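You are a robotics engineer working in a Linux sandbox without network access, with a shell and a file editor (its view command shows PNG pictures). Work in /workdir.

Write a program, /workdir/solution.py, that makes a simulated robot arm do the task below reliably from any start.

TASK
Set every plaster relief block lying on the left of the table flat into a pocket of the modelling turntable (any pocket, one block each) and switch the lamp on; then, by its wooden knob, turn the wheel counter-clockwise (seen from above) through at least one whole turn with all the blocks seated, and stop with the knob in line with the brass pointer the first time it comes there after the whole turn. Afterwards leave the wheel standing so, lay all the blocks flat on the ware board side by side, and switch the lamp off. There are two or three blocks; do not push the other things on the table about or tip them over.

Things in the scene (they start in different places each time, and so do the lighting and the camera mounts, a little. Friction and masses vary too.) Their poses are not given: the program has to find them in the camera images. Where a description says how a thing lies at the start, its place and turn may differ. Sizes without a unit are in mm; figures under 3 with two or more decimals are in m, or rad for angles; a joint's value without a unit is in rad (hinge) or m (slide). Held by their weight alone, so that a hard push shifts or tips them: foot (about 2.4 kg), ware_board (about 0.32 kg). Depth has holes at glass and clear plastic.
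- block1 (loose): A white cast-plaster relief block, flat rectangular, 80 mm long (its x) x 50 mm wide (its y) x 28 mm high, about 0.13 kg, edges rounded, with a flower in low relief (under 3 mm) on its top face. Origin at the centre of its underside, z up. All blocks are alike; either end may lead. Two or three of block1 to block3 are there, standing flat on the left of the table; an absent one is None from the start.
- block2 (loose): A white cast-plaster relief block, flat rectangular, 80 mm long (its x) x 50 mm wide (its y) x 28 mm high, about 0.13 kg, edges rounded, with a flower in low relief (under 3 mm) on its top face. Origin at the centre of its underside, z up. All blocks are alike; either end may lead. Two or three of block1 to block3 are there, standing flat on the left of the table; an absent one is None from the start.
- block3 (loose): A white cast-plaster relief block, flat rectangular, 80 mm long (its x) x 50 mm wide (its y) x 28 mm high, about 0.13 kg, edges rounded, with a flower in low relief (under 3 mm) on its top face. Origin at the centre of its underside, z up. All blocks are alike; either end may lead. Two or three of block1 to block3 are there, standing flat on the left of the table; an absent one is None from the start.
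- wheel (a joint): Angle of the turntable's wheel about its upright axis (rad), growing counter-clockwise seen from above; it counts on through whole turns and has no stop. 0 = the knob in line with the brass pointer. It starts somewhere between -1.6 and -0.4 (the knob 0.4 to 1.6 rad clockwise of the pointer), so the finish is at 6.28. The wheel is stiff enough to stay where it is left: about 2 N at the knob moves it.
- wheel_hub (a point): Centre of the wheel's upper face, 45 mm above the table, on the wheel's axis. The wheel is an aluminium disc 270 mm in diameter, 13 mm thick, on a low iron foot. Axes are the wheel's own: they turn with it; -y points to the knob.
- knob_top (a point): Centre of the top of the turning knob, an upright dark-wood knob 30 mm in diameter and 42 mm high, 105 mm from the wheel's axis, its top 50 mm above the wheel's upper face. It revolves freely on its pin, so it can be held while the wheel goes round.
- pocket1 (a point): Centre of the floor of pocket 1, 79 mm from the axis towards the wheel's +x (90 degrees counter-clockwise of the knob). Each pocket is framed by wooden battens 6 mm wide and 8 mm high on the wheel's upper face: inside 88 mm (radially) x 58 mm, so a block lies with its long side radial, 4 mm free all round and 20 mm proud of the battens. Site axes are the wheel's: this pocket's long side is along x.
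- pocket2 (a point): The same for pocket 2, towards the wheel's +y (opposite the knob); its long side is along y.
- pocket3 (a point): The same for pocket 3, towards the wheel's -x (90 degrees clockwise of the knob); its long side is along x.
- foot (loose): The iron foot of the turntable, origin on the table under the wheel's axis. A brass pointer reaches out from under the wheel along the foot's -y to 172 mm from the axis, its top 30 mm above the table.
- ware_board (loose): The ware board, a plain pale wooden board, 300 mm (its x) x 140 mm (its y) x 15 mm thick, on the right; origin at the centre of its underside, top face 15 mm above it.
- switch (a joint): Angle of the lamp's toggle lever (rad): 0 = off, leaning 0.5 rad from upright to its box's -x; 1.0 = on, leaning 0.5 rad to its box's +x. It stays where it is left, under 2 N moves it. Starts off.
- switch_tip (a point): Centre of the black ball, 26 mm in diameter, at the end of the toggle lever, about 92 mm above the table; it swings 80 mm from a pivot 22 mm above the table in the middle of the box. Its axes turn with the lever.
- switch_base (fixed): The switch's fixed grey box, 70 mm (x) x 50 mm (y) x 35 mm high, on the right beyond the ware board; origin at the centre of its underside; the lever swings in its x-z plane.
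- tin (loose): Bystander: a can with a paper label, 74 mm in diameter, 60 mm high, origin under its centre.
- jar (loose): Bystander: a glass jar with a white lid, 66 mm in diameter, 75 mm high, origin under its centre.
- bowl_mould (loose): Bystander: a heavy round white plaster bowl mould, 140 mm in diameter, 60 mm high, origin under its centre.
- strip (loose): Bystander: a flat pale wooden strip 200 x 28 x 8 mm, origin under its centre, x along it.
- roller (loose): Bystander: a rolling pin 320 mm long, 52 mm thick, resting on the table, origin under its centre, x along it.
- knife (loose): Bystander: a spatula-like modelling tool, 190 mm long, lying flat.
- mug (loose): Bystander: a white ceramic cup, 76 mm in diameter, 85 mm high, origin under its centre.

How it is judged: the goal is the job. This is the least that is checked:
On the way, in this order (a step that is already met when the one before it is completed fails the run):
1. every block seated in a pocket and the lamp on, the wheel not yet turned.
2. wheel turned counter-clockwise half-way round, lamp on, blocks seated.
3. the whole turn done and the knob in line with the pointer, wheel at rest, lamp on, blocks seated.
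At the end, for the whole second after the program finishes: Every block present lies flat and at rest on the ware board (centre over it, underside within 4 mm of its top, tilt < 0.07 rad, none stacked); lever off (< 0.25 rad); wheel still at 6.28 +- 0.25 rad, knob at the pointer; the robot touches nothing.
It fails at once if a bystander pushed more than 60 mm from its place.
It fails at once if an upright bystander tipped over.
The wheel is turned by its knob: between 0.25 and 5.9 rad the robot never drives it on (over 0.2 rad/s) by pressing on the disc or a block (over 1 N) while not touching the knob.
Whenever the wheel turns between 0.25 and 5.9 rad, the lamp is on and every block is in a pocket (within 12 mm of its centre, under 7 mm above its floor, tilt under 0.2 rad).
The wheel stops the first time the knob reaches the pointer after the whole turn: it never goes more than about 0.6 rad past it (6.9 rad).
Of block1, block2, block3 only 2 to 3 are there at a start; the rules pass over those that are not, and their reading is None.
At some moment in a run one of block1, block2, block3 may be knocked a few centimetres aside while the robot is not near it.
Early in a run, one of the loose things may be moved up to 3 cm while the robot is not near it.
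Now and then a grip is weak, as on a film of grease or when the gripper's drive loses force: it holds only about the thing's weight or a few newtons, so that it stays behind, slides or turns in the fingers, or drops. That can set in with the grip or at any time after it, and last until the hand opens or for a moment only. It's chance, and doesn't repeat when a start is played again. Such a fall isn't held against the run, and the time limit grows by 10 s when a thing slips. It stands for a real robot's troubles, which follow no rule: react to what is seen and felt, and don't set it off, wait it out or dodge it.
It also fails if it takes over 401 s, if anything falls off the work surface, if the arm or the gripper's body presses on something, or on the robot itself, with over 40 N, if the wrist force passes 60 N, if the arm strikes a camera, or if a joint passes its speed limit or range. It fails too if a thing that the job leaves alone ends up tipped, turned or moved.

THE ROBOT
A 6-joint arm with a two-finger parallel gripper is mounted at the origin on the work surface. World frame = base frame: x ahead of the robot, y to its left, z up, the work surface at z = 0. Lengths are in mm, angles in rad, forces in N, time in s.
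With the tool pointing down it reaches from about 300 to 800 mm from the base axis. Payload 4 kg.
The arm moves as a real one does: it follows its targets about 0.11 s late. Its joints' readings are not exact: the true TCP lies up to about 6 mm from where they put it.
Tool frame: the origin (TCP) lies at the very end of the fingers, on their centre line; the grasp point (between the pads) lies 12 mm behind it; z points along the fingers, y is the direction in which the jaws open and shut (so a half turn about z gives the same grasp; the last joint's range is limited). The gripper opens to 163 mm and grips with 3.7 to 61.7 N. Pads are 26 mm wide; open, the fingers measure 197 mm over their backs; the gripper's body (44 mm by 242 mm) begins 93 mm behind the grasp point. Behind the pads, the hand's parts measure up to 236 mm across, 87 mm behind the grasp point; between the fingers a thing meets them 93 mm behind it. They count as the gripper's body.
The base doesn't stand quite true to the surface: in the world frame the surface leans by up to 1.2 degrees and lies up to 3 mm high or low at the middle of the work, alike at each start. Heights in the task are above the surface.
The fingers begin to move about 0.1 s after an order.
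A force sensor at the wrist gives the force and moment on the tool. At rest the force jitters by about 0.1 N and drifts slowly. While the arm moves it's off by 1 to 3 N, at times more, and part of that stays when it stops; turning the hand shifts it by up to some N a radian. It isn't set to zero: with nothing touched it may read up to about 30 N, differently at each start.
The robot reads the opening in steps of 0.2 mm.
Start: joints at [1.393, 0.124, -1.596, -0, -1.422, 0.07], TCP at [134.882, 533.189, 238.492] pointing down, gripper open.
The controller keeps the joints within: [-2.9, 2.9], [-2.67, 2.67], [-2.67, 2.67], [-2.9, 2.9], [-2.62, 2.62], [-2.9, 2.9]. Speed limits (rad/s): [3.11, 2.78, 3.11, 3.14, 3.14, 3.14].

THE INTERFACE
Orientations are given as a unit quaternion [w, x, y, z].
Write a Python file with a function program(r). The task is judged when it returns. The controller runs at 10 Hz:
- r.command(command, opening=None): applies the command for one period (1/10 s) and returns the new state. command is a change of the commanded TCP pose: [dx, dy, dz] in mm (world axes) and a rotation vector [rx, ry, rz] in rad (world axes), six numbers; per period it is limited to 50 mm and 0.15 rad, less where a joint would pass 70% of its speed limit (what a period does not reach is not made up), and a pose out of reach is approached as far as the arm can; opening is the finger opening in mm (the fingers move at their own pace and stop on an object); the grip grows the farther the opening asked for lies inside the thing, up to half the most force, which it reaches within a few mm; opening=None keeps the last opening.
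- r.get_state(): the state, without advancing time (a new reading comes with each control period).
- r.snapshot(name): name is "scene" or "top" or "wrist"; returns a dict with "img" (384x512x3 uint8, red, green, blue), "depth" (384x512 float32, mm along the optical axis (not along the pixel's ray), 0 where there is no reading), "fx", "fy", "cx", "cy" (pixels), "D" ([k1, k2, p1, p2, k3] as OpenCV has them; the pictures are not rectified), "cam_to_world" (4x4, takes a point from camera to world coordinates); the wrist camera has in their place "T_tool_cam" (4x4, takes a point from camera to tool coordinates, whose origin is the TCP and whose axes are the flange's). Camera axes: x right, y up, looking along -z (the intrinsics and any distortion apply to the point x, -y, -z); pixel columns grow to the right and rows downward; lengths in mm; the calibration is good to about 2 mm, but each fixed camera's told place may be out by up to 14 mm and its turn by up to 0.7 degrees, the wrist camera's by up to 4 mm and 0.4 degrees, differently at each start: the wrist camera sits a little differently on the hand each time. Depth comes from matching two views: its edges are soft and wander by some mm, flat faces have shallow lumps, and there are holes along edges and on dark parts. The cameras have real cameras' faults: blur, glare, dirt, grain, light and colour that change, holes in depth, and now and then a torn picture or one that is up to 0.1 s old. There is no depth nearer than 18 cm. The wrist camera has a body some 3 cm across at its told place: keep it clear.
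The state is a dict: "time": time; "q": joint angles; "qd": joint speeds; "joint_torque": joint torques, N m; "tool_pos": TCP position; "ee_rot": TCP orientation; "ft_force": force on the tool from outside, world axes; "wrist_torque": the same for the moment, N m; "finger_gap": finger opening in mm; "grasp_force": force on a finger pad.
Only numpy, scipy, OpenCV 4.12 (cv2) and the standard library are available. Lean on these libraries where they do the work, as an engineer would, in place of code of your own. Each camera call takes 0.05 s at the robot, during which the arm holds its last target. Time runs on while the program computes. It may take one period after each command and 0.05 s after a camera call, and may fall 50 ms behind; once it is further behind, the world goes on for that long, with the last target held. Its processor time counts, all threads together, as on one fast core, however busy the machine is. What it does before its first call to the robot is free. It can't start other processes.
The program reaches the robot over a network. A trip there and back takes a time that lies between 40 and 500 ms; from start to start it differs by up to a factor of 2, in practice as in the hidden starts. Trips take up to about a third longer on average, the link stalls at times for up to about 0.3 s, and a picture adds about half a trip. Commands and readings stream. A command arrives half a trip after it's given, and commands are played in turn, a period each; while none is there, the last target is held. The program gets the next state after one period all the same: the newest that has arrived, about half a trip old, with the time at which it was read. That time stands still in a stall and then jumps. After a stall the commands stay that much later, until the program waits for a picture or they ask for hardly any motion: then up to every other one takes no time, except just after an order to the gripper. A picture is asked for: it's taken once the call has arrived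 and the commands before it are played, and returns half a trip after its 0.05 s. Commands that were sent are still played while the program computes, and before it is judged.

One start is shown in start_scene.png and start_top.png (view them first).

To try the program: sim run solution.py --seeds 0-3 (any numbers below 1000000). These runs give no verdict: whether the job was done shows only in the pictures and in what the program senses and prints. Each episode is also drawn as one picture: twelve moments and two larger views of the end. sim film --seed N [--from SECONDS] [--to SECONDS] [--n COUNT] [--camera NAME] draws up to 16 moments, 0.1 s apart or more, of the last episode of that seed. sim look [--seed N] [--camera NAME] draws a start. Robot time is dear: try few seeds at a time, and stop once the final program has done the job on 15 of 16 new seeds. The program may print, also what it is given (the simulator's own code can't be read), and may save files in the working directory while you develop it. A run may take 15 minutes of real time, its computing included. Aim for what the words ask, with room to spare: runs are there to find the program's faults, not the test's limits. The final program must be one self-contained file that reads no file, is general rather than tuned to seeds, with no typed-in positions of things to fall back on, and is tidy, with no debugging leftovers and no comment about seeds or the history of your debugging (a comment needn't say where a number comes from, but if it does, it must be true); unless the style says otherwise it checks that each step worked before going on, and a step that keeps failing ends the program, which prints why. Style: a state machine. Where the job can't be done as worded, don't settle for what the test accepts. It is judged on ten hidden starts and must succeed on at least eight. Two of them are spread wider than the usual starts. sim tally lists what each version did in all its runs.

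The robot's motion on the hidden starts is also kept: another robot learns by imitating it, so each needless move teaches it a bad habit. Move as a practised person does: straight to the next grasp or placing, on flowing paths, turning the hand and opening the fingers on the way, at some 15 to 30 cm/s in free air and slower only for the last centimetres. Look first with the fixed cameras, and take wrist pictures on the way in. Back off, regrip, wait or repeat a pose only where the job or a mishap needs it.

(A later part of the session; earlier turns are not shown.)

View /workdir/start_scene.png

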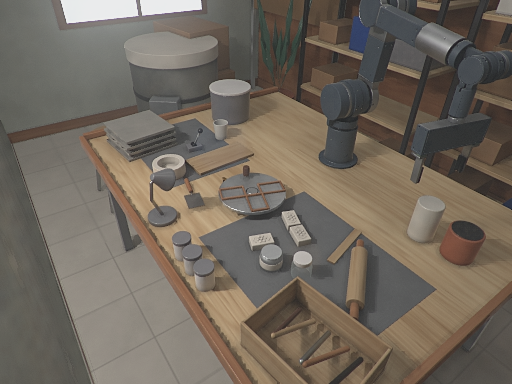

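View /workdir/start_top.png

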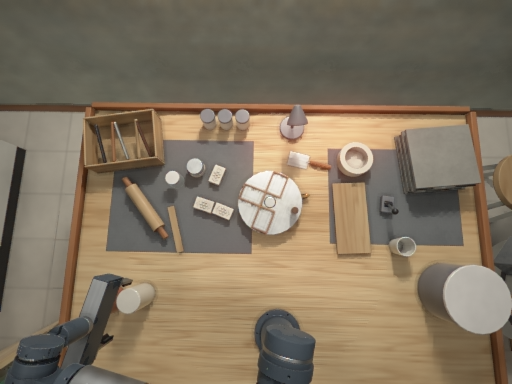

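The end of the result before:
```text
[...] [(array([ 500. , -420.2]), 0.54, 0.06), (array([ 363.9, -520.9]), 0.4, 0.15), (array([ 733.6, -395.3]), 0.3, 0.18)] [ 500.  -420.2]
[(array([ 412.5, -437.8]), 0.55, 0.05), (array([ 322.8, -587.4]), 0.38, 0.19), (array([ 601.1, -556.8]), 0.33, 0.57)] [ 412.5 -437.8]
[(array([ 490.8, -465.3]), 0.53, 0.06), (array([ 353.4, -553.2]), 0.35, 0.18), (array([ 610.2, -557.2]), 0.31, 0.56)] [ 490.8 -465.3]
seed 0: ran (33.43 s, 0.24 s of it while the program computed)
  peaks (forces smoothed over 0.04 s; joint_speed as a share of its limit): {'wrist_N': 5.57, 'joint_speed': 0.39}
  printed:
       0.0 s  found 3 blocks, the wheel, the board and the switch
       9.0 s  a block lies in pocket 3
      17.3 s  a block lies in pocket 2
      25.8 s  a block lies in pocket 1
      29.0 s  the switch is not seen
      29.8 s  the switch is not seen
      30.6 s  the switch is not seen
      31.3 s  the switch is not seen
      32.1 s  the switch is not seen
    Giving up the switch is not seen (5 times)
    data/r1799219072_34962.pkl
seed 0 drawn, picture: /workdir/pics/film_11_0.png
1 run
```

```bash
cd /workdir; PYTHONPATH=dev python3 - <<'E'
from ed import Ed
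with Ed() as rep:
    rep('''    centres = centres[tall(centres[:, None] + grid((0, 0), 50, 12.5)).mean(axis=1) < 0.24]
    boxes = find_rectangles(view, table.raised(BOX_HEIGHT), BOX_SIZE, centres, 7, 15, 15)
    return boxes[0].centre if boxes and boxes[0].agreement > 0.6 else None
''','''    boxes = find_rectangles(view, table.raised(BOX_HEIGHT), BOX_SIZE, centres, 7, 15, 15, count=3)
    scores = [box.agreement * box.seen - 2 * tall(grid(box.centre, 50, 12.5)[None]).mean() for box in boxes]
    return boxes[np.argmax(scores)].centre if max(scores, default=0) > 0.15 else None
''')
E
cat > dev/a.py <<'E'
from lib import *
log,pics=load();verbose()
p=pics[8];v,t=view(p);c=p['ctx'];print(c['switch_centre'],S.find_lever(v,t,c['switch_centre']))
P=v.cloud(1);P=P[S.distance(P,c['switch_centre'])<50];print(np.histogram(t.height(P),np.arange(0,112,2)))
E
python3 dev/a.py
```

```text
[ 518.  -352.5] None
(array([1693,   74,   36,   18,   21,   16,   12,   18,   16,   21,   68, 1036, 1892,  147,  126,  180,  354,  262,   37,   15,   23,   17,   13,   15,   19,   12,   25,   16,   24,   17,   26,   25,
         18,   21,   18,   25,   18,   20,   13,    3,    5,    3,    7,   10,    4,   13,   17,   40,  110,  193,  261,  346,  138,    0,    0]), array([  0,   2,   4,   6,   8,  10,  12,  14,  16,  18,  20,  22,  24,  26,  28,  30,  32,  34,  36,  38,  40,  42,  44,  46,  48,  50,  52,  54,  56,  58,  60,  62,  64,  66,  68,  70,  72,  74,
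        76,  78,  80,  82,  84,  86,  88,  90,  92,  94,  96,  98, 100, 102, 104, 106, 108, 110]))
```

```bash
cd /workdir; PYTHONPATH=dev python3 - <<'E'
from ed import Ed
with Ed() as rep:
    rep('BOX_SIZE, BOX_HEIGHT = (70.0, 50.0), 35.0','BOX_SIZE, BOX_HEIGHT = (70.0, 50.0), 24.0     # its flat deck; the pivot\'s housing stands higher')
    rep('centres, 7, 15, 15, count=3','centres, 7, 10, 22, count=3')
    rep('grid(near, 45, 5), 5, 7, 18)','grid(near, 45, 5), 5, 4, 16)')
E
python3 dev/a.py | head -3; sed -i 's/t.raised(35),S.BOX_SIZE,c,7,15,15,3/t.raised(24),S.BOX_SIZE,c,7,10,22,3/; s/(500,-520),(250,150)/(500,-500),(250,190)/' dev/b.py; python3 dev/b.py
```

```text
    m 40 [ 527.4 -348.8] 0.241 ag 1.00 seen 0.70
[ 518.  -352.5] (array([ 527.4, -348.8,   21.8]), 3.382217653589793, array([ 490.7, -358.2,   91.7]))
(array([1693,   74,   36,   18,   21,   16,   12,   18,   16,   21,   68, 1036, 1892,  147,  126,  180,  354,  262,   37,   15,   23,   17,   13,   15,   19,   12,   25,   16,   24,   17,   26,   25,
[(array([ 534.1, -349.9]), 0.61, 0.05), (array([ 399.4, -532.4]), 0.4, 0.11), (array([ 616.4, -556. ]), 0.32, 0.57)] [ 534.1 -349.9]
[(array([ 494.3, -500. ]), 0.64, 0.05), (array([ 325., -549.]), 0.36, 0.13), (array([ 603.2, -541.6]), 0.32, 0.56)] [ 494.3 -500. ]
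[(array([ 430. , -460.6]), 0.66, 0.05), (array([ 337.7, -580.1]), 0.36, 0.15), (array([ 605. , -571.8]), 0.31, 0.56)] [ 430.  -460.6]
[(array([ 453.6, -419.9]), 0.51, 0.03), (array([ 610.2, -563.4]), 0.34, 0.45), (array([ 395.4, -593.6]), 0.32, 0.16)] [ 453.6 -419.9]
[(array([ 510.5, -458.9]), 0.65, 0.06), (array([ 420.4, -555.6]), 0.35, 0.16), (array([ 551.2, -338.1]), 0.31, 0.0)] [ 510.5 -458.9]
[(array([ 502.6, -423.4]), 0.6, 0.05), (array([ 363.9, -527.1]), 0.36, 0.15), (array([ 626. , -552.9]), 0.3, 0.6)] [ 502.6 -423.4]
[(array([ 412.9, -441.4]), 0.63, 0.05), (array([ 325.4, -591.4]), 0.35, 0.17), (array([ 600.6, -560.4]), 0.33, 0.59)] [ 412.9 -441.4]
[(array([ 490.8, -469.4]), 0.64, 0.06), (array([ 354.8, -557.8]), 0.34, 0.17), (array([ 601.5, -569.6]), 0.31, 0.57)] [ 490.8 -469.4]
```

```bash
cd /workdir; sim run dev/wrap.py --seeds 0; cat > dev/t.py <<'E'
from lib import *
log,pics=load(int(sys.argv[1]) if len(sys.argv[1])<5 else sys.argv[1]);f0=log[0]['ft_force']
for l in log:
    if sys.argv[2] in l['tag'] and (len(sys.argv)<4 or float(sys.argv[3])<l['time']<float(sys.argv[4])):print('%.2f'%l['time'],l['tag'][-28:],l['cmd'],l['tool_pos'],l['ft_force']-f0,'%.1f %.1f'%(l['finger_gap'],l['grasp_force']))
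E
python3 dev/t.py -1 switch | sed -n 28,75p;  python3 dev/t.py -1 crank | tail -n +25
```

```text
seed 0: ran (89.81 s, 0.31 s of it while the program computed)
  peaks (forces smoothed over 0.04 s; joint_speed as a share of its limit): {'wrist_N': 28.84, 'joint_speed': 0.39}
  printed:
       0.0 s  found 3 blocks, the wheel, the board and the switch
       9.0 s  a block lies in pocket 3
      17.2 s  a block lies in pocket 2
      25.8 s  a block lies in pocket 1
      32.5 s  the lamp is on
      45.0 s  the knob stands at the pointer
      53.3 s  a block lies on the board
      62.4 s  a block lies on the board
      71.5 s  a block lies on the board
      73.5 s  the top camera shows something out of place
      80.9 s  a block lies on the board
      86.6 s  the lamp is off
      88.3 s  the job is done
    data/r1799219261_34962.pkl
seed 0 drawn, picture: /workdir/pics/film_12_0.png
1 run
29.34 switch/descend/follow [ 451.1 -354.   146.1] [ 448.  -353.5  148.4] [ 0.8 -0.5  0.2] 44.0 0.0
29.43 switch/descend/follow [ 457.5 -354.7  142.4] [ 447.9 -353.5  148.3] [ 0.8 -0.5  0.2] 44.0 0.0
29.53 switch/descend/follow [ 468.2 -355.9  136.2] [ 448.5 -353.9  148. ] [ 0.4  0.4 -0.5] 44.0 0.0
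29.64 switch/descend/follow [ 480.6 -357.3  127. ] [ 451.8 -355.5  145.9] [ 0.1 -0.3 -0.8] 44.0 0.0
29.76 switch/descend/follow [ 488.6 -358.2  114.7] [ 461.7 -356.7  140.1] [-0.   0.8  1.3] 44.0 0.0
29.82 switch/descend/follow [ 490.6 -358.4  103.9] [ 468.7 -357.3  135.6] [0.8 1.1 0.6] 44.0 0.0
29.95 switch/descend/follow [ 490.6 -358.4   96.7] [ 483.7 -359.   121.3] [ 1.9  0.2 -1.2] 44.0 0.0
30.06 switch/descend/follow [ 490.6 -358.4   92.1] [ 488.7 -359.   109.1] [ 0.3 -0.8 -0.7] 44.0 0.0
30.13 switch/descend/follow [ 490.6 -358.4   88.4] [ 491.  -359.5  104. ] [ 0.2 -0.8  0.7] 44.0 0.0
30.15 switch/descend/follow [ 490.6 -358.4   85.3] [ 491.3 -359.6  103.1] [ 0.3 -1.   0.7] 44.0 0.0
30.37 switch/descend/follow [ 490.5 -358.4   83.3] [ 491.  -358.9   92.7] [ 1.  -0.7 -0.6] 44.0 0.0
30.45 switch/descend/follow [ 490.5 -358.4   82.7] [ 490.6 -358.6   90. ] [ 0.7 -0.7 -0.3] 44.0 0.0
30.54 switch/grip/hold [ 490.5 -358.4   82.7] [ 490.9 -358.7   88.2] [ 0.9 -0.9  0.6] 44.0 0.0
30.66 switch/grip/hold [ 490.5 -358.4   82.7] [ 490.9 -358.6   85.2] [ 0.7 -0.9  0.2] 44.0 0.0
30.73 switch/grip/hold [ 490.5 -358.4   82.7] [ 490.6 -358.3   83.6] [ 0.3 -0.3  0.3] 44.0 0.0
30.85 switch/grip/hold [ 490.5 -358.4   82.7] [ 490.4 -358.2   82.9] [ 0.9 -0.5  0.2] 39.8 0.0
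30.93 switch/follow [ 493.4 -357.7   84.2] [ 490.5 -358.3   82.9] [ 0.8 -0.7  0.4] 27.4 0.0
31.04 switch/follow [ 498.4 -356.5   86.5] [ 491.  -358.7   83. ] [-3.7 -7.   9.5] 24.7 30.9
31.15 switch/follow [ 505.1 -355.    89. ] [ 491.  -358.7   83. ] [-3.7 -7.1  9.8] 24.7 30.8
31.25 switch/follow [ 512.2 -353.3   90.8] [ 491.3 -358.6   83.2] [-4.7 -8.   9.8] 24.7 30.9
31.35 switch/follow [ 519.5 -351.6   92. ] [ 494.4 -357.9   84.8] [-4.2 -9.   7.1] 24.7 30.9
31.46 switch/follow [ 526.8 -349.9   92.5] [ 500.7 -356.6   87.5] [-4.8 -7.7  8.2] 24.7 30.8
31.55 switch/follow [ 534.1 -348.2   92.2] [ 507.3 -355.2   89.5] [-2.7 -6.9  7.9] 24.7 30.9
31.66 switch/follow [ 541.4 -346.5   91.3] [ 515.4 -353.5   91.2] [-1.6 -6.6  7.1] 24.7 30.9
31.76 switch/follow [ 548.6 -344.8   89.6] [ 523.  -351.9   92. ] [-1.7 -6.8  8. ] 24.7 30.8
31.82 switch/follow [ 555.3 -343.2   87.4] [ 527.4 -350.9   92.2] [ 0.3 -7.1  6.7] 24.7 30.9
31.82 switch/follow [ 560.4 -342.    85.2] [ 527.4 -350.9   92.2] [ 0.3 -7.1  6.7] 24.7 30.9
32.06 switch/follow [ 562.8 -341.5   84. ] [ 545.2 -347.    90.2] [ 1.  -7.4  6. ] 24.7 30.9
32.13 switch/follow [ 563.3 -341.4   83.8] [ 548.9 -346.3   89.2] [ 1.4 -7.4  9.2] 24.7 30.8
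32.25 switch/release/hold [ 563.3 -341.4   83.8] [ 553.9 -345.1   87.7] [  1.5 -10.4   1.9] 24.7 30.9
32.37 switch/release/hold [ 563.3 -341.4   83.8] [ 560.  -343.9   85.2] [ 1.9 -9.9  5.6] 24.7 30.8
32.45 switch/release/hold [ 563.3 -341.4   83.8] [ 562.7 -343.3   83.8] [  2.9 -10.2   6.4] 24.7 30.8
71.56 travel_to_look/travel/follow [ 523.4 -199.2   30.4] [ 523.6 -199.5   28.1] [ 0.1 -1.5  0.3] 63.7 0.0
71.65 travel_to_look/travel/follow [ 523.4 -199.2   35.2] [ 523.6 -199.6   28.1] [ 0.1 -1.5  0.2] 65.7 0.0
71.76 travel_to_look/travel/follow [ 523.4 -199.2   43. ] [ 523.6 -199.5   28.1] [-0.  -1.5  0.2] 65.9 0.0
71.83 travel_to_look/travel/follow [ 523.7 -200.    54.6] [ 522.8 -199.3   28.7] [ 0.2 -1.6 -0.8] 65.9 0.0
71.95 travel_to_look/travel/follow [ 525.4 -204.2   69.9] [ 520.6 -198.7   33.7] [ 0.  -1.3 -0.8] 65.9 0.0
72.03 travel_to_look/travel/follow [ 528.5 -212.1   88.2] [ 520.4 -198.6   40.3] [ 0.2 -1.9  0.3] 65.9 0.0
72.14 travel_to_look/travel/follow [ 532.7 -223.   108.3] [ 522.9 -199.5   56. ] [-0.1 -0.6 -0.7] 65.9 0.0
72.26 travel_to_look/travel/follow [ 538.3 -237.2  125.8] [ 526.6 -204.7   76. ] [ 0.7 -0.5  1. ] 65.9 0.0
72.33 travel_to_look/travel/follow [ 545.  -254.2  137.4] [ 529.  -210.1   88.6] [ 0.4 -1.3  0.4] 65.9 0.0
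72.33 travel_to_look/travel/follow [ 551.6 -271.1  142.7] [ 529.  -210.1   88.6] [ 0.4 -1.3  0.4] 65.9 0.0
72.53 travel_to_look/travel/follow [ 557.1 -285.1  145.1] [ 540.1 -235.1  128.4] [-0.  -0.8  2.3] 45.2 0.0
72.63 travel_to_look/travel/follow [ 561.  -295.1  146.8] [ 547.8 -251.3  142. ] [-0.2 -1.   1.6] 44.2 0.0
72.72 travel_to_look/travel/follow [ 563.3 -301.1  147.8] [ 550.8 -261.2  145.4] [-1.  -1.2  0.8] 44.0 0.0
72.83 travel_to_look/travel/follow [ 564.3 -303.6  148.3] [ 556.8 -277.8  148.5] [ 0.5 -2.2  0.1] 44.0 0.0
72.94 travel_to_look/travel/follow [ 564.5 -304.1  148.3] [ 561.9 -290.7  150. ] [-0.9 -2.4 -0.8] 44.0 0.0
73.04 look_from_wrist/picture/hold [ 564.5 -304.1  148.3] [ 564.2 -298.1  150. ] [ 0.5 -2.6 -0.2] 44.0 0.0
34.96 travel_to_look/travel/follow [486.8  44.4 191. ] [493.1  21.2 191.2] [ 0.2 -1.2  0.1] 49.9 0.0
35.04 look_from_wrist/picture/hold [486.8  44.4 191. ] [491.   31.5 192.3] [ 1.2 -0.1 -0.8] 49.9 0.0
35.16 look_from_wrist/picture/hold [486.8  44.4 191. ] [488.6  40.3 192.1] [ 1.6 -1.  -0. ] 49.9 0.0
35.58 crank/descend/follow [484.8  42.1 189.1] [486.9  44.1 191.3] [ 1.  -0.9  0.2] 49.9 0.0
35.69 crank/descend/follow [480.9  37.4 185.3] [486.8  44.1 191.2] [ 1.2 -0.8  0.1] 49.9 0.0
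35.77 crank/descend/follow [474.3  29.7 179.1] [485.2  43.8 190.1] [ 2.1 -0.4 -0.2] 49.9 0.0
35.85 crank/descend/follow [466.7  20.7 169.3] [482.7  42.6 188. ] [0.8 0.6 0.1] 49.9 0.0
35.98 crank/descend/follow [461.6  14.7 154.2] [476.6  36.  181.8] [ 1.3 -1.   0.4] 49.9 0.0
36.07 crank/descend/follow [460.4  13.3 135.7] [470.7  28.  175.3] [1.5 0.6 1.6] 49.9 0.0
36.17 crank/descend/follow [460.3  13.2 117.3] [464.6  20.  164.4] [-0.1 -0.7 -0.4] 49.9 0.0
36.27 crank/descend/follow [460.2  13.1 102.4] [460.8  15.2 148.9] [-0.3 -1.4  0.7] 49.9 0.0
36.39 crank/descend/follow [460.1  13.   92. ] [460.2  14.1 128.7] [-0.3 -0.  -0.4] 49.9 0.0
36.48 crank/descend/follow [460.1  13.   85.3] [459.5  14.  113.9] [ 1.5 -0.7 -0.2] 49.9 0.0
36.54 crank/descend/follow [460.   12.9  80.9] [458.9  13.9 103.7] [ 2.1 -1.4 -0.2] 49.9 0.0
36.66 crank/descend/follow [460.   12.9  77.4] [459.1  13.5  91.4] [ 0.8 -0.7 -0.8] 49.9 0.0
36.76 crank/descend/follow [460.   12.9  74.3] [459.8  13.3  85.3] [ 0.3 -0.5 -0.1] 49.9 0.0
36.86 crank/descend/follow [460.   12.9  72.3] [460.3  13.2  81.3] [ 0.2 -1.1  0.3] 49.9 0.0
36.98 crank/descend/follow [460.   12.9  71.8] [460.4  13.1  77. ] [ 1.4 -0.5  0.4] 49.9 0.0
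37.08 crank/grip/hold [460.   12.9  71.8] [460.1  13.   74.1] [ 0.8 -1.3  0.3] 49.9 0.0
37.19 crank/grip/hold [460.   12.9  71.8] [459.9  13.   72.4] [ 0.9 -0.9  0.1] 49.9 0.0
37.25 crank/grip/hold [460.   12.9  71.8] [459.9  13.   72.2] [ 0.8 -0.8  0.2] 49.2 0.0
37.38 crank/grip/hold [460.   12.9  71.8] [460.1  13.   72.2] [0.9 6.5 3.2] 30.1 5.0
37.48 crank/lead_knob [461.9  10.3  71.8] [460.3  12.8  72.2] [0.7 0.4 2.4] 29.1 30.9
37.58 crank/lead_knob [465.3   6.   71.8] [460.3  12.8  72.2] [0.8 0.5 2.5] 29.1 30.9
37.67 crank/lead_knob [470.9  -0.1  71.8] [460.6  12.2  72.1] [ 4.2  5.3 12.6] 29.1 30.9
37.78 crank/lead_knob [478.6  -7.   71.8] [462.9   9.2  72.2] [3.3 5.2 9.6] 29.1 30.9
37.87 crank/lead_knob [487.4 -13.5  71.8] [466.2   5.3  72.1] [-0.5  3.3 14. ] 29.1 30.9
37.98 crank/lead_knob [496.8 -19.   71.8] [473.4  -2.2  72.2] [-1.2  1.4 16.4] 29.1 30.9
38.07 crank/lead_knob [506.8 -23.6  71.7] [480.   -7.9  72.2] [-2.4  1.3 18.4] 29.1 30.9
38.18 crank/lead_knob [517.1 -27.1  71.7] [490.7 -15.4  72.3] [-2.9  0.1 20.5] 29.1 30.9
38.28 crank/lead_knob [527.8 -29.5  71.6] [500.4 -20.7  72.4] [-3.   0.8 18.7] 29.1 30.9
38.37 crank/lead_knob [538.6 -30.8  71.6] [508.2 -24.1  72.4] [-2.2 -0.6 21.3] 29.1 30.9
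38.48 crank/lead_knob [549.5 -30.9  71.5] [519.2 -27.6  72.5] [-2.3  1.  19.8] 29.1 30.9
38.59 crank/lead_knob [560.4 -30.   71.4] [530.9 -30.   72.5] [-2.7  0.1 19.5] 29.1 30.9
38.67 crank/lead_knob [571.1 -27.8  71.3] [540.1 -30.9  72.5] [-1.8  0.5 19.4] 29.1 30.9
38.78 crank/lead_knob [581.6 -24.6  71.3] [552.  -31.   72.5] [-0.8  3.2 21.4] 29.1 30.9
38.81 crank/lead_knob [591.6 -20.3  71.2] [554.7 -30.9  72.5] [-2.3  7.6 21.2] 29.1 30.9
38.98 crank/lead_knob [601.1 -14.8  71.1] [573.1 -29.3  72.5] [-3.8  9.6 23.2] 29.1 30.9
39.08 crank/lead_knob [610.   -8.4  71. ] [582.  -27.   72.4] [-4.7  9.6 27.5] 29.1 30.9
39.17 crank/lead_knob [618.1  -1.   70.9] [587.8 -24.6  72.5] [-5.5  2.7 20.2] 29.1 30.9
39.26 crank/lead_knob [625.4   7.   70.8] [595.2 -21.1  72.4] [-4.8  2.3 20.2] 29.1 30.9
39.38 crank/lead_knob [631.9  15.8  70.7] [607.3 -13.7  72.3] [-4.5  1.8 23.9] 29.1 30.9
39.44 crank/lead_knob [637.5  25.2  70.6] [612.5  -9.8  72.3] [-4.8  0.7 24. ] 29.1 30.9
39.56 crank/lead_knob [642.   35.1  70.5] [621.9  -1.2  72.2] [-2.4 -1.1 21.9] 29.1 30.9
39.67 crank/lead_knob [645.6  45.3  70.4] [630.2   8.4  72.1] [-1.6 -1.9 22.3] 29.1 30.9
39.77 crank/lead_knob [648.1  55.9  70.3] [636.3  17.4  72. ] [-2.1 -3.3 20.9] 29.1 30.9
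39.87 crank/lead_knob [649.4  66.7  70.2] [641.1  26.1  72. ] [-0.3 -3.6 20.5] 29.1 30.9
39.98 crank/lead_knob [649.7  77.6  70.1] [645.9  37.9  71.8] [-0.6 -2.5 19.2] 29.1 30.9
40.08 crank/lead_knob [648.8  88.4  70.1] [648.7  47.4  71.7] [-0.6 -3.1 19.1] 29.1 30.9
40.18 crank/lead_knob [646.7  99.1  70. ] [650.7  59.   71.6] [ 1.4 -3.5 18.8] 29.1 30.9
40.28 crank/lead_knob [643.6 109.5  70. ] [651.5  69.8  71.5] [ 2.  -2.2 18.2] 29.1 30.9
40.38 crank/lead_knob [639.4 119.5  69.9] [651.2  79.7  71.4] [ 1.4 -2.8 17.7] 29.1 30.9
40.48 crank/lead_knob [634.2 129.1  69.9] [649.8  90.5  71.3] [ 2.  -3.6 15.1] 29.1 30.9
40.58 crank/lead_knob [628.1 138.   69.9] [647.1 101.9  71.1] [-3.2 -4.8 21.1] 29.1 30.9
40.65 crank/lead_knob [620.9 146.2  69.9] [644.8 108.7  71. ] [-1.8 -6.1 21.9] 29.1 30.9
40.78 crank/lead_knob [613.  153.7  69.9] [638.6 121.9  70.9] [ 1.6 -3.9 17.2] 29.1 30.9
40.88 crank/lead_knob [604.3 160.3  69.9] [632.8 131.1  70.8] [ 2.2 -3.1 15.9] 29.1 30.9
40.98 crank/lead_knob [595.1 166.   69.9] [626.7 139.   70.7] [ 3.4 -3.8 14.7] 29.1 30.9
41.08 crank/lead_knob [585.3 170.6  69.9] [618.6 147.5  70.6] [ 3.6 -1.7 14.6] 29.1 30.9
41.17 crank/lead_knob [575.1 174.3  70. ] [611.7 153.4  70.6] [ 4.  -0.9 12.9] 29.1 30.9
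41.27 crank/lead_knob [564.5 176.8  70. ] [602.  160.1  70.5] [ 5.3 -0.5 11.2] 29.1 30.9
41.38 crank/lead_knob [553.8 178.3  70.1] [592.4 165.4  70.4] [ 4.   0.2 11. ] 29.1 30.9
41.45 crank/lead_knob [542.9 178.6  70.1] [584.9 168.6  70.4] [5.6 0.  8.6] 29.1 30.9
41.57 crank/lead_knob [532.1 177.8  70.2] [572.8 172.5  70.4] [4.8 0.9 9.8] 29.1 30.9
41.67 crank/lead_knob [521.4 175.9  70.3] [562.  174.6  70.3] [4.3 2.2 8.3] 29.1 30.9
41.75 crank/lead_knob [510.9 172.9  70.4] [552.9 175.5  70.3] [4.4 4.2 7.9] 29.1 30.9
41.88 crank/lead_knob [500.9 168.9  70.5] [539.2 175.4  70.3] [2.6 4.1 7.5] 29.1 30.9
41.98 crank/lead_knob [491.3 163.9  70.6] [528.3 174.   70.3] [2.9 4.5 5.9] 29.1 30.9
42.08 crank/lead_knob [482.2 157.8  70.7] [517.5 171.5  70.3] [2.7 6.2 6.9] 29.1 30.9
42.18 crank/lead_knob [473.9 150.9  70.8] [506.2 167.5  70.4] [2.6 5.1 6.5] 29.1 30.9
42.28 crank/lead_knob [466.3 143.1  70.9] [496.2 163.1  70.4] [ 7.1 -7.   5.8] 29.1 30.9
42.36 crank/lead_knob [459.7 134.4  71. ] [489.  159.8  70.5] [ 6.4 -3.1  3.7] 29.1 30.9
42.49 crank/lead_knob [454.  125.1  71.1] [477.1 151.6  70.6] [ 4.5 -2.5  3. ] 29.1 30.9
42.58 crank/lead_knob [449.2 115.4  71.2] [469.4 144.5  70.7] [ 4.4 -1.6  1.2] 29.1 30.9
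42.67 crank/lead_knob [445.5 105.1  71.3] [462.4 137.   70.8] [ 5.5 -0.8  0.6] 29.1 30.9
42.76 crank/lead_knob [442.9  94.6  71.4] [456.8 129.8  70.9] [ 3.4  0.9 -1.6] 29.1 30.9
42.88 crank/lead_knob [441.4  83.8  71.4] [450.  118.1  71. ] [ 1.1  3.2 -1.7] 29.1 30.9
42.98 crank/lead_knob [441.   72.9  71.5] [445.7 108.   71.1] [-0.5  4.1 -0.1] 29.1 30.9
43.08 crank/lead_knob [441.7  62.1  71.6] [442.8  97.6  71.3] [-2.   3.5 -0.2] 29.1 30.9
43.17 crank/lead_knob [443.5  51.4  71.6] [441.4  88.7  71.4] [-0.8  3.8 -1.3] 29.1 30.9
43.27 crank/lead_knob [446.4  40.9  71.7] [440.7  78.   71.5] [-1.   1.3 -1.2] 29.1 30.9
43.37 crank/lead_knob [450.4  30.8  71.7] [441.   67.2  71.6] [-1.6  2.6 -1.2] 29.1 30.9
43.48 crank/lead_knob [455.4  21.2  71.8] [442.4  55.6  71.7] [-1.6  1.9  2.1] 29.1 30.9
43.59 crank/lead_knob [461.4  12.1  71.8] [444.7  43.3  71.8] [-0.6  1.8  3.2] 29.1 30.9
43.67 crank/lead_knob [468.4   3.7  71.8] [447.2  35.5  71.9] [-7.1 -1.3  8.4] 29.1 30.9
43.77 crank/lead_knob [476.   -4.   71.8] [452.2  25.4  72. ] [-6.6 -1.6 11. ] 29.1 30.9
43.88 crank/lead_knob [484.3 -10.7  71.8] [458.5  15.1  72.1] [-6.5 -3.  11.6] 29.1 30.9
43.88 crank/lead_knob [492.1 -16.   71.8] [458.5  15.1  72.1] [-6.5 -3.  11.6] 29.1 30.9
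44.08 crank/lead_knob [498.  -19.3  71.8] [473.2  -2.6  72.3] [-7.  -3.8 12.1] 29.1 30.9
44.17 crank/lead_knob [502.  -21.4  71.7] [480.   -8.7  72.3] [-6.2 -3.7 12.5] 29.1 30.9
44.28 crank/lead_knob [505.3 -23.   71.7] [489.7 -15.9  72.4] [-4.6 -5.3 11.7] 29.1 30.9
44.38 crank/lead_knob [508.2 -24.2  71.7] [496.1 -19.9  72.4] [-5.9 -6.7 12.7] 29.1 30.9
44.48 crank/lead_knob [510.  -25.1  71.7] [501.5 -22.9  72.5] [-4.6 -6.4 13.3] 29.1 30.9
44.58 crank/lead_knob [510.4 -25.4  71.7] [505.  -24.6  72.5] [-4.3 -6.9 12.3] 29.1 30.9
44.68 crank/lead_knob/hold [510.4 -25.4  71.7] [507.9 -25.9  72.5] [-4.2 -7.4 11.6] 29.1 30.9
44.77 crank/release/hold [510.4 -25.4  71.7] [509.8 -26.7  72.6] [-4.  -6.9 11.7] 29.1 30.9
44.89 crank/release/hold [510.4 -25.4  71.7] [511.3 -27.3  72.6] [-3.1 -6.  11.7] 29.1 30.9
44.98 crank/release/hold [510.4 -25.4  71.7] [511.4 -27.4  72.6] [-3.3 -5.7 11. ] 29.1 30.9
```

View /workdir/pics/film_12_0.png

```bash
cd /workdir; cat > dev/a.py <<'E'
from lib import *
log,pics=load();verbose()
print([(i,p['name'],p['tag'],round(p['state']['time'])) for i,p in enumerate(pics)])
sheet([pics[i] for i in (9,10,11,12,16,17,18,19)])
E
python3 dev/a.py; python3 dev/t.py -1 lay/set 68 72;python3 dev/t.py -1 switch 83 88
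```

View /workdir/dev/m.png

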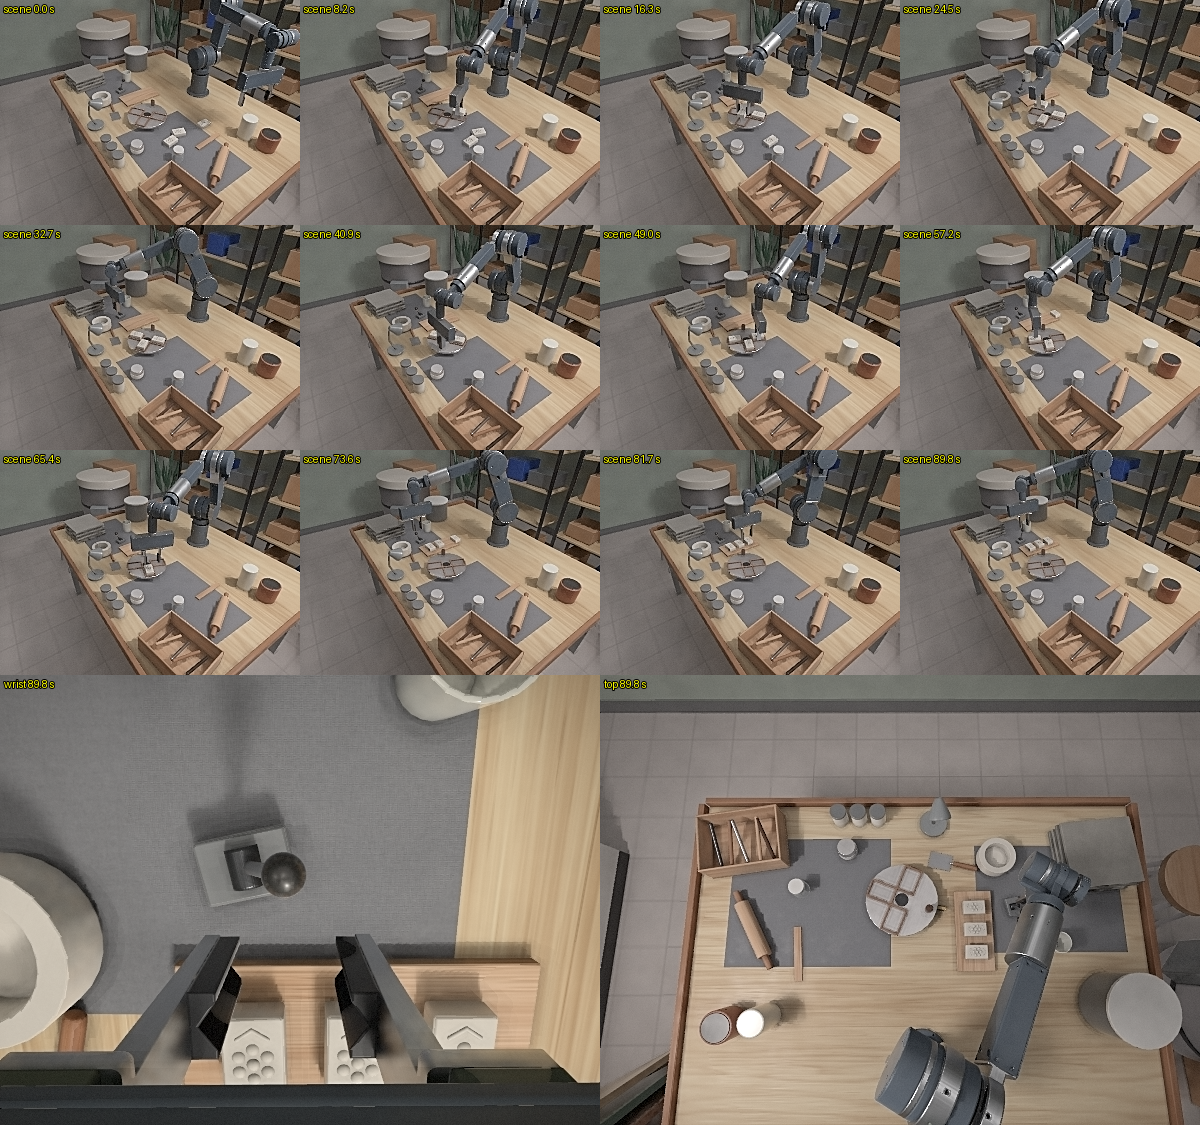

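```text
[(0, 'wrist', 'program', 0), (1, 'top', 'run', 0), (2, 'wrist', 'pick', 3), (3, 'wrist', 'seat', 8), (4, 'wrist', 'pick', 11), (5, 'wrist', 'seat', 16), (6, 'wrist', 'pick', 20), (7, 'wrist', 'seat', 24), (8, 'wrist', 'switch', 29), (9, 'top', 'switch', 29), (10, 'wrist', 'crank', 35), (11, 'wrist', 'pick', 47), (12, 'wrist', 'lay', 52), (13, 'wrist', 'pick', 56), (14, 'wrist', 'lay', 61), (15, 'wrist', 'pick', 66), (16, 'wrist', 'lay', 70), (17, 'wrist', 'switch', 73), (18, 'top', 'switch', 74), (19, 'wrist', 'pick', 76), (20, 'wrist', 'lay', 79), (21, 'wrist', 'switch', 83), (22, 'top', 'switch', 83), (23, 'wrist', 'confirm', 88)]
70.05 lay/set_down/descend/follow [ 523.  -166.9   87.7] [ 523.2 -164.    90.4] [ 0.3 -1.4 -1.4] 49.9 30.6
70.16 lay/set_down/descend/follow [ 523.1 -172.4   83.7] [ 523.1 -164.1   90.1] [ 0.4 -0.9 -1.3] 49.9 30.6
70.25 lay/set_down/descend/follow [ 523.2 -181.5   77.2] [ 522.9 -165.7   88.8] [ 0.5 -1.9 -0.1] 49.9 30.6
70.34 lay/set_down/descend/follow [ 523.3 -191.7   67.5] [ 521.8 -169.4   85.4] [-0.8 -0.9 -0.8] 49.9 30.6
70.45 lay/set_down/descend/follow [ 523.4 -197.7   56. ] [ 520.9 -176.5   79.3] [-1.  -0.2 -1.1] 49.9 30.6
70.54 lay/set_down/descend/follow [ 523.4 -199.1   46.6] [ 522.1 -185.4   72.8] [ 1.  -1.4 -0.8] 49.9 30.6
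70.64 lay/set_down/descend/follow [ 523.4 -199.1   40.5] [ 523.1 -194.6   62.7] [ 0.6 -1.8 -2.2] 49.9 30.6
70.75 lay/set_down/descend/follow [ 523.4 -199.2   36.4] [ 523.  -199.    51.4] [-0.4 -1.5 -2.6] 49.9 30.6
70.85 lay/set_down/descend/follow [ 523.4 -199.2   32.9] [ 524.7 -200.    44.9] [ 0.5 -2.1 -2.5] 49.9 30.6
70.94 lay/set_down/descend/follow [ 523.4 -199.2   29.9] [ 524.8 -199.9   40.5] [ 0.9 -2.  -2.1] 49.9 30.6
71.02 lay/set_down/descend/follow [ 523.4 -199.2   28.1] [ 524.3 -199.8   37.5] [-0.4 -1.4 -2.6] 49.9 30.6
71.13 lay/set_down/descend/follow [ 523.4 -199.2   27.5] [ 523.9 -199.7   33.7] [-0.5 -1.5 -1.8] 49.9 30.6
71.25 lay/set_down/release/hold [ 523.4 -199.2   27.5] [ 523.8 -199.6   30.5] [-0.2 -1.9 -1.6] 49.9 30.6
71.33 lay/set_down/release/hold [ 523.4 -199.2   27.5] [ 523.5 -199.5   28.7] [ 0.  -0.8 -1.8] 49.9 30.6
71.45 lay/set_down/release/hold [ 523.4 -199.2   27.5] [ 523.4 -199.5   28.1] [ 0.4 -1.   0.2] 51.4 0.0
83.58 switch/descend/follow [ 564.3 -307.3  146.8] [ 564.2 -304.5  149.1] [ 0.1 -1.5  0.1] 44.0 0.0
83.68 switch/descend/follow [ 564.1 -313.4  143. ] [ 564.2 -304.5  149.1] [-0.1 -1.4  0.5] 44.0 0.0
83.78 switch/descend/follow [ 563.9 -323.3  136.6] [ 564.  -305.7  148.6] [ 0.4 -1.   0.4] 44.0 0.0
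83.87 switch/descend/follow [ 563.6 -334.8  127.3] [ 563.3 -309.3  146.4] [ 0.  -1.4  0.6] 44.0 0.0
83.96 switch/descend/follow [ 563.4 -341.8  115.3] [ 563.4 -314.1  143. ] [-0.1 -0.7  0.6] 44.0 0.0
84.04 switch/descend/follow [ 563.4 -343.6  105.3] [ 563.6 -320.5  138.9] [ 0.2 -1.2  0.7] 44.0 0.0
84.17 switch/descend/follow [ 563.4 -343.7   98.7] [ 563.9 -334.2  128.1] [ 0.2 -2.3  0.8] 44.0 0.0
84.28 switch/descend/follow [ 563.4 -343.7   94.3] [ 563.3 -342.6  113.5] [-1.  -0.8 -0.5] 44.0 0.0
84.38 switch/descend/follow [ 563.4 -343.7   90.8] [ 564.3 -344.8  105.5] [-0.7 -1.6 -0.1] 44.0 0.0
84.48 switch/descend/follow [ 563.4 -343.7   87.7] [ 564.  -344.6   99.1] [-0.5 -1.1  0.7] 44.0 0.0
84.54 switch/descend/follow [ 563.4 -343.7   85.8] [ 563.7 -344.4   96.7] [ 0.1 -1.6 -0.6] 44.0 0.0
84.68 switch/descend/follow [ 563.4 -343.7   85.2] [ 563.7 -344.4   92. ] [-0.3 -0.8 -0.4] 44.0 0.0
84.78 switch/grip/hold [ 563.4 -343.7   85.2] [ 563.6 -344.3   88.7] [-0.2 -1.4  0.3] 44.0 0.0
84.88 switch/grip/hold [ 563.4 -343.7   85.2] [ 563.2 -344.1   86.3] [ 0.  -1.3  0.6] 44.0 0.0
84.98 switch/grip/hold [ 563.4 -343.7   85.2] [ 563.1 -344.1   85.5] [ 0.1 -1.7  0. ] 43.2 0.0
85.08 switch/grip/hold [ 563.4 -343.7   85.2] [ 563.2 -344.1   85.5] [ 0.2 -1.7  0.2] 30.4 0.0
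85.18 switch/follow [ 560.3 -344.5   86.7] [ 563.4 -344.2   85.6] [ 0.7 -1.2  2.1] 24.7 30.9
85.28 switch/follow [ 554.8 -345.8   89. ] [ 563.4 -344.2   85.6] [ 0.8 -1.4  2.1] 24.7 30.8
85.35 switch/follow [ 547.7 -347.6   91.2] [ 563.4 -344.2   85.6] [ 2.1 -1.4  4.6] 24.7 30.9
85.48 switch/follow [ 540.2 -349.4   92.7] [ 562.3 -344.2   86.1] [ 8.5 -7.1  1.1] 24.7 30.9
85.58 switch/follow [ 532.5 -351.3   93.5] [ 558.9 -345.1   88.1] [12.6 -5.   3.7] 24.7 30.8
85.67 switch/follow [ 524.9 -353.2   93.5] [ 553.3 -346.3   91.1] [12.4 -2.4  6.1] 24.7 30.9
85.74 switch/follow [ 517.2 -355.    92.7] [ 548.4 -347.5   93.3] [12.9 -0.4 11.9] 24.7 30.8
85.89 switch/follow [ 509.7 -356.9   91.1] [ 537.  -350.2   95.3] [11.   0.7 11.8] 24.7 30.9
85.98 switch/follow [ 502.6 -358.6   88.9] [ 529.6 -351.9   95. ] [ 9.7  0.4 12.2] 24.7 30.9
86.08 switch/follow [ 497.2 -360.    86.6] [ 521.6 -353.7   93.8] [ 8.5  0.2 10.4] 24.7 30.8
86.14 switch/follow [ 494.6 -360.6   85.4] [ 516.9 -354.8   92.8] [ 7.5 -0.2  8.3] 24.7 30.9
86.14 switch/follow [ 494.  -360.8   85.1] [ 516.9 -354.8   92.8] [ 7.5 -0.2  8.3] 24.7 30.9
86.14 switch/release/hold [ 494.  -360.8   85.1] [ 516.9 -354.8   92.8] [ 7.5 -0.2  8.3] 24.7 30.9
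86.46 switch/release/hold [ 494.  -360.8   85.1] [ 500.7 -358.4   87.3] [ 7.7 -0.8  7.7] 24.7 30.8
86.57 switch/release/hold [ 494.  -360.8   85.1] [ 500.7 -358.5   87.2] [ 7.1  0.8 10. ] 24.7 30.9
```

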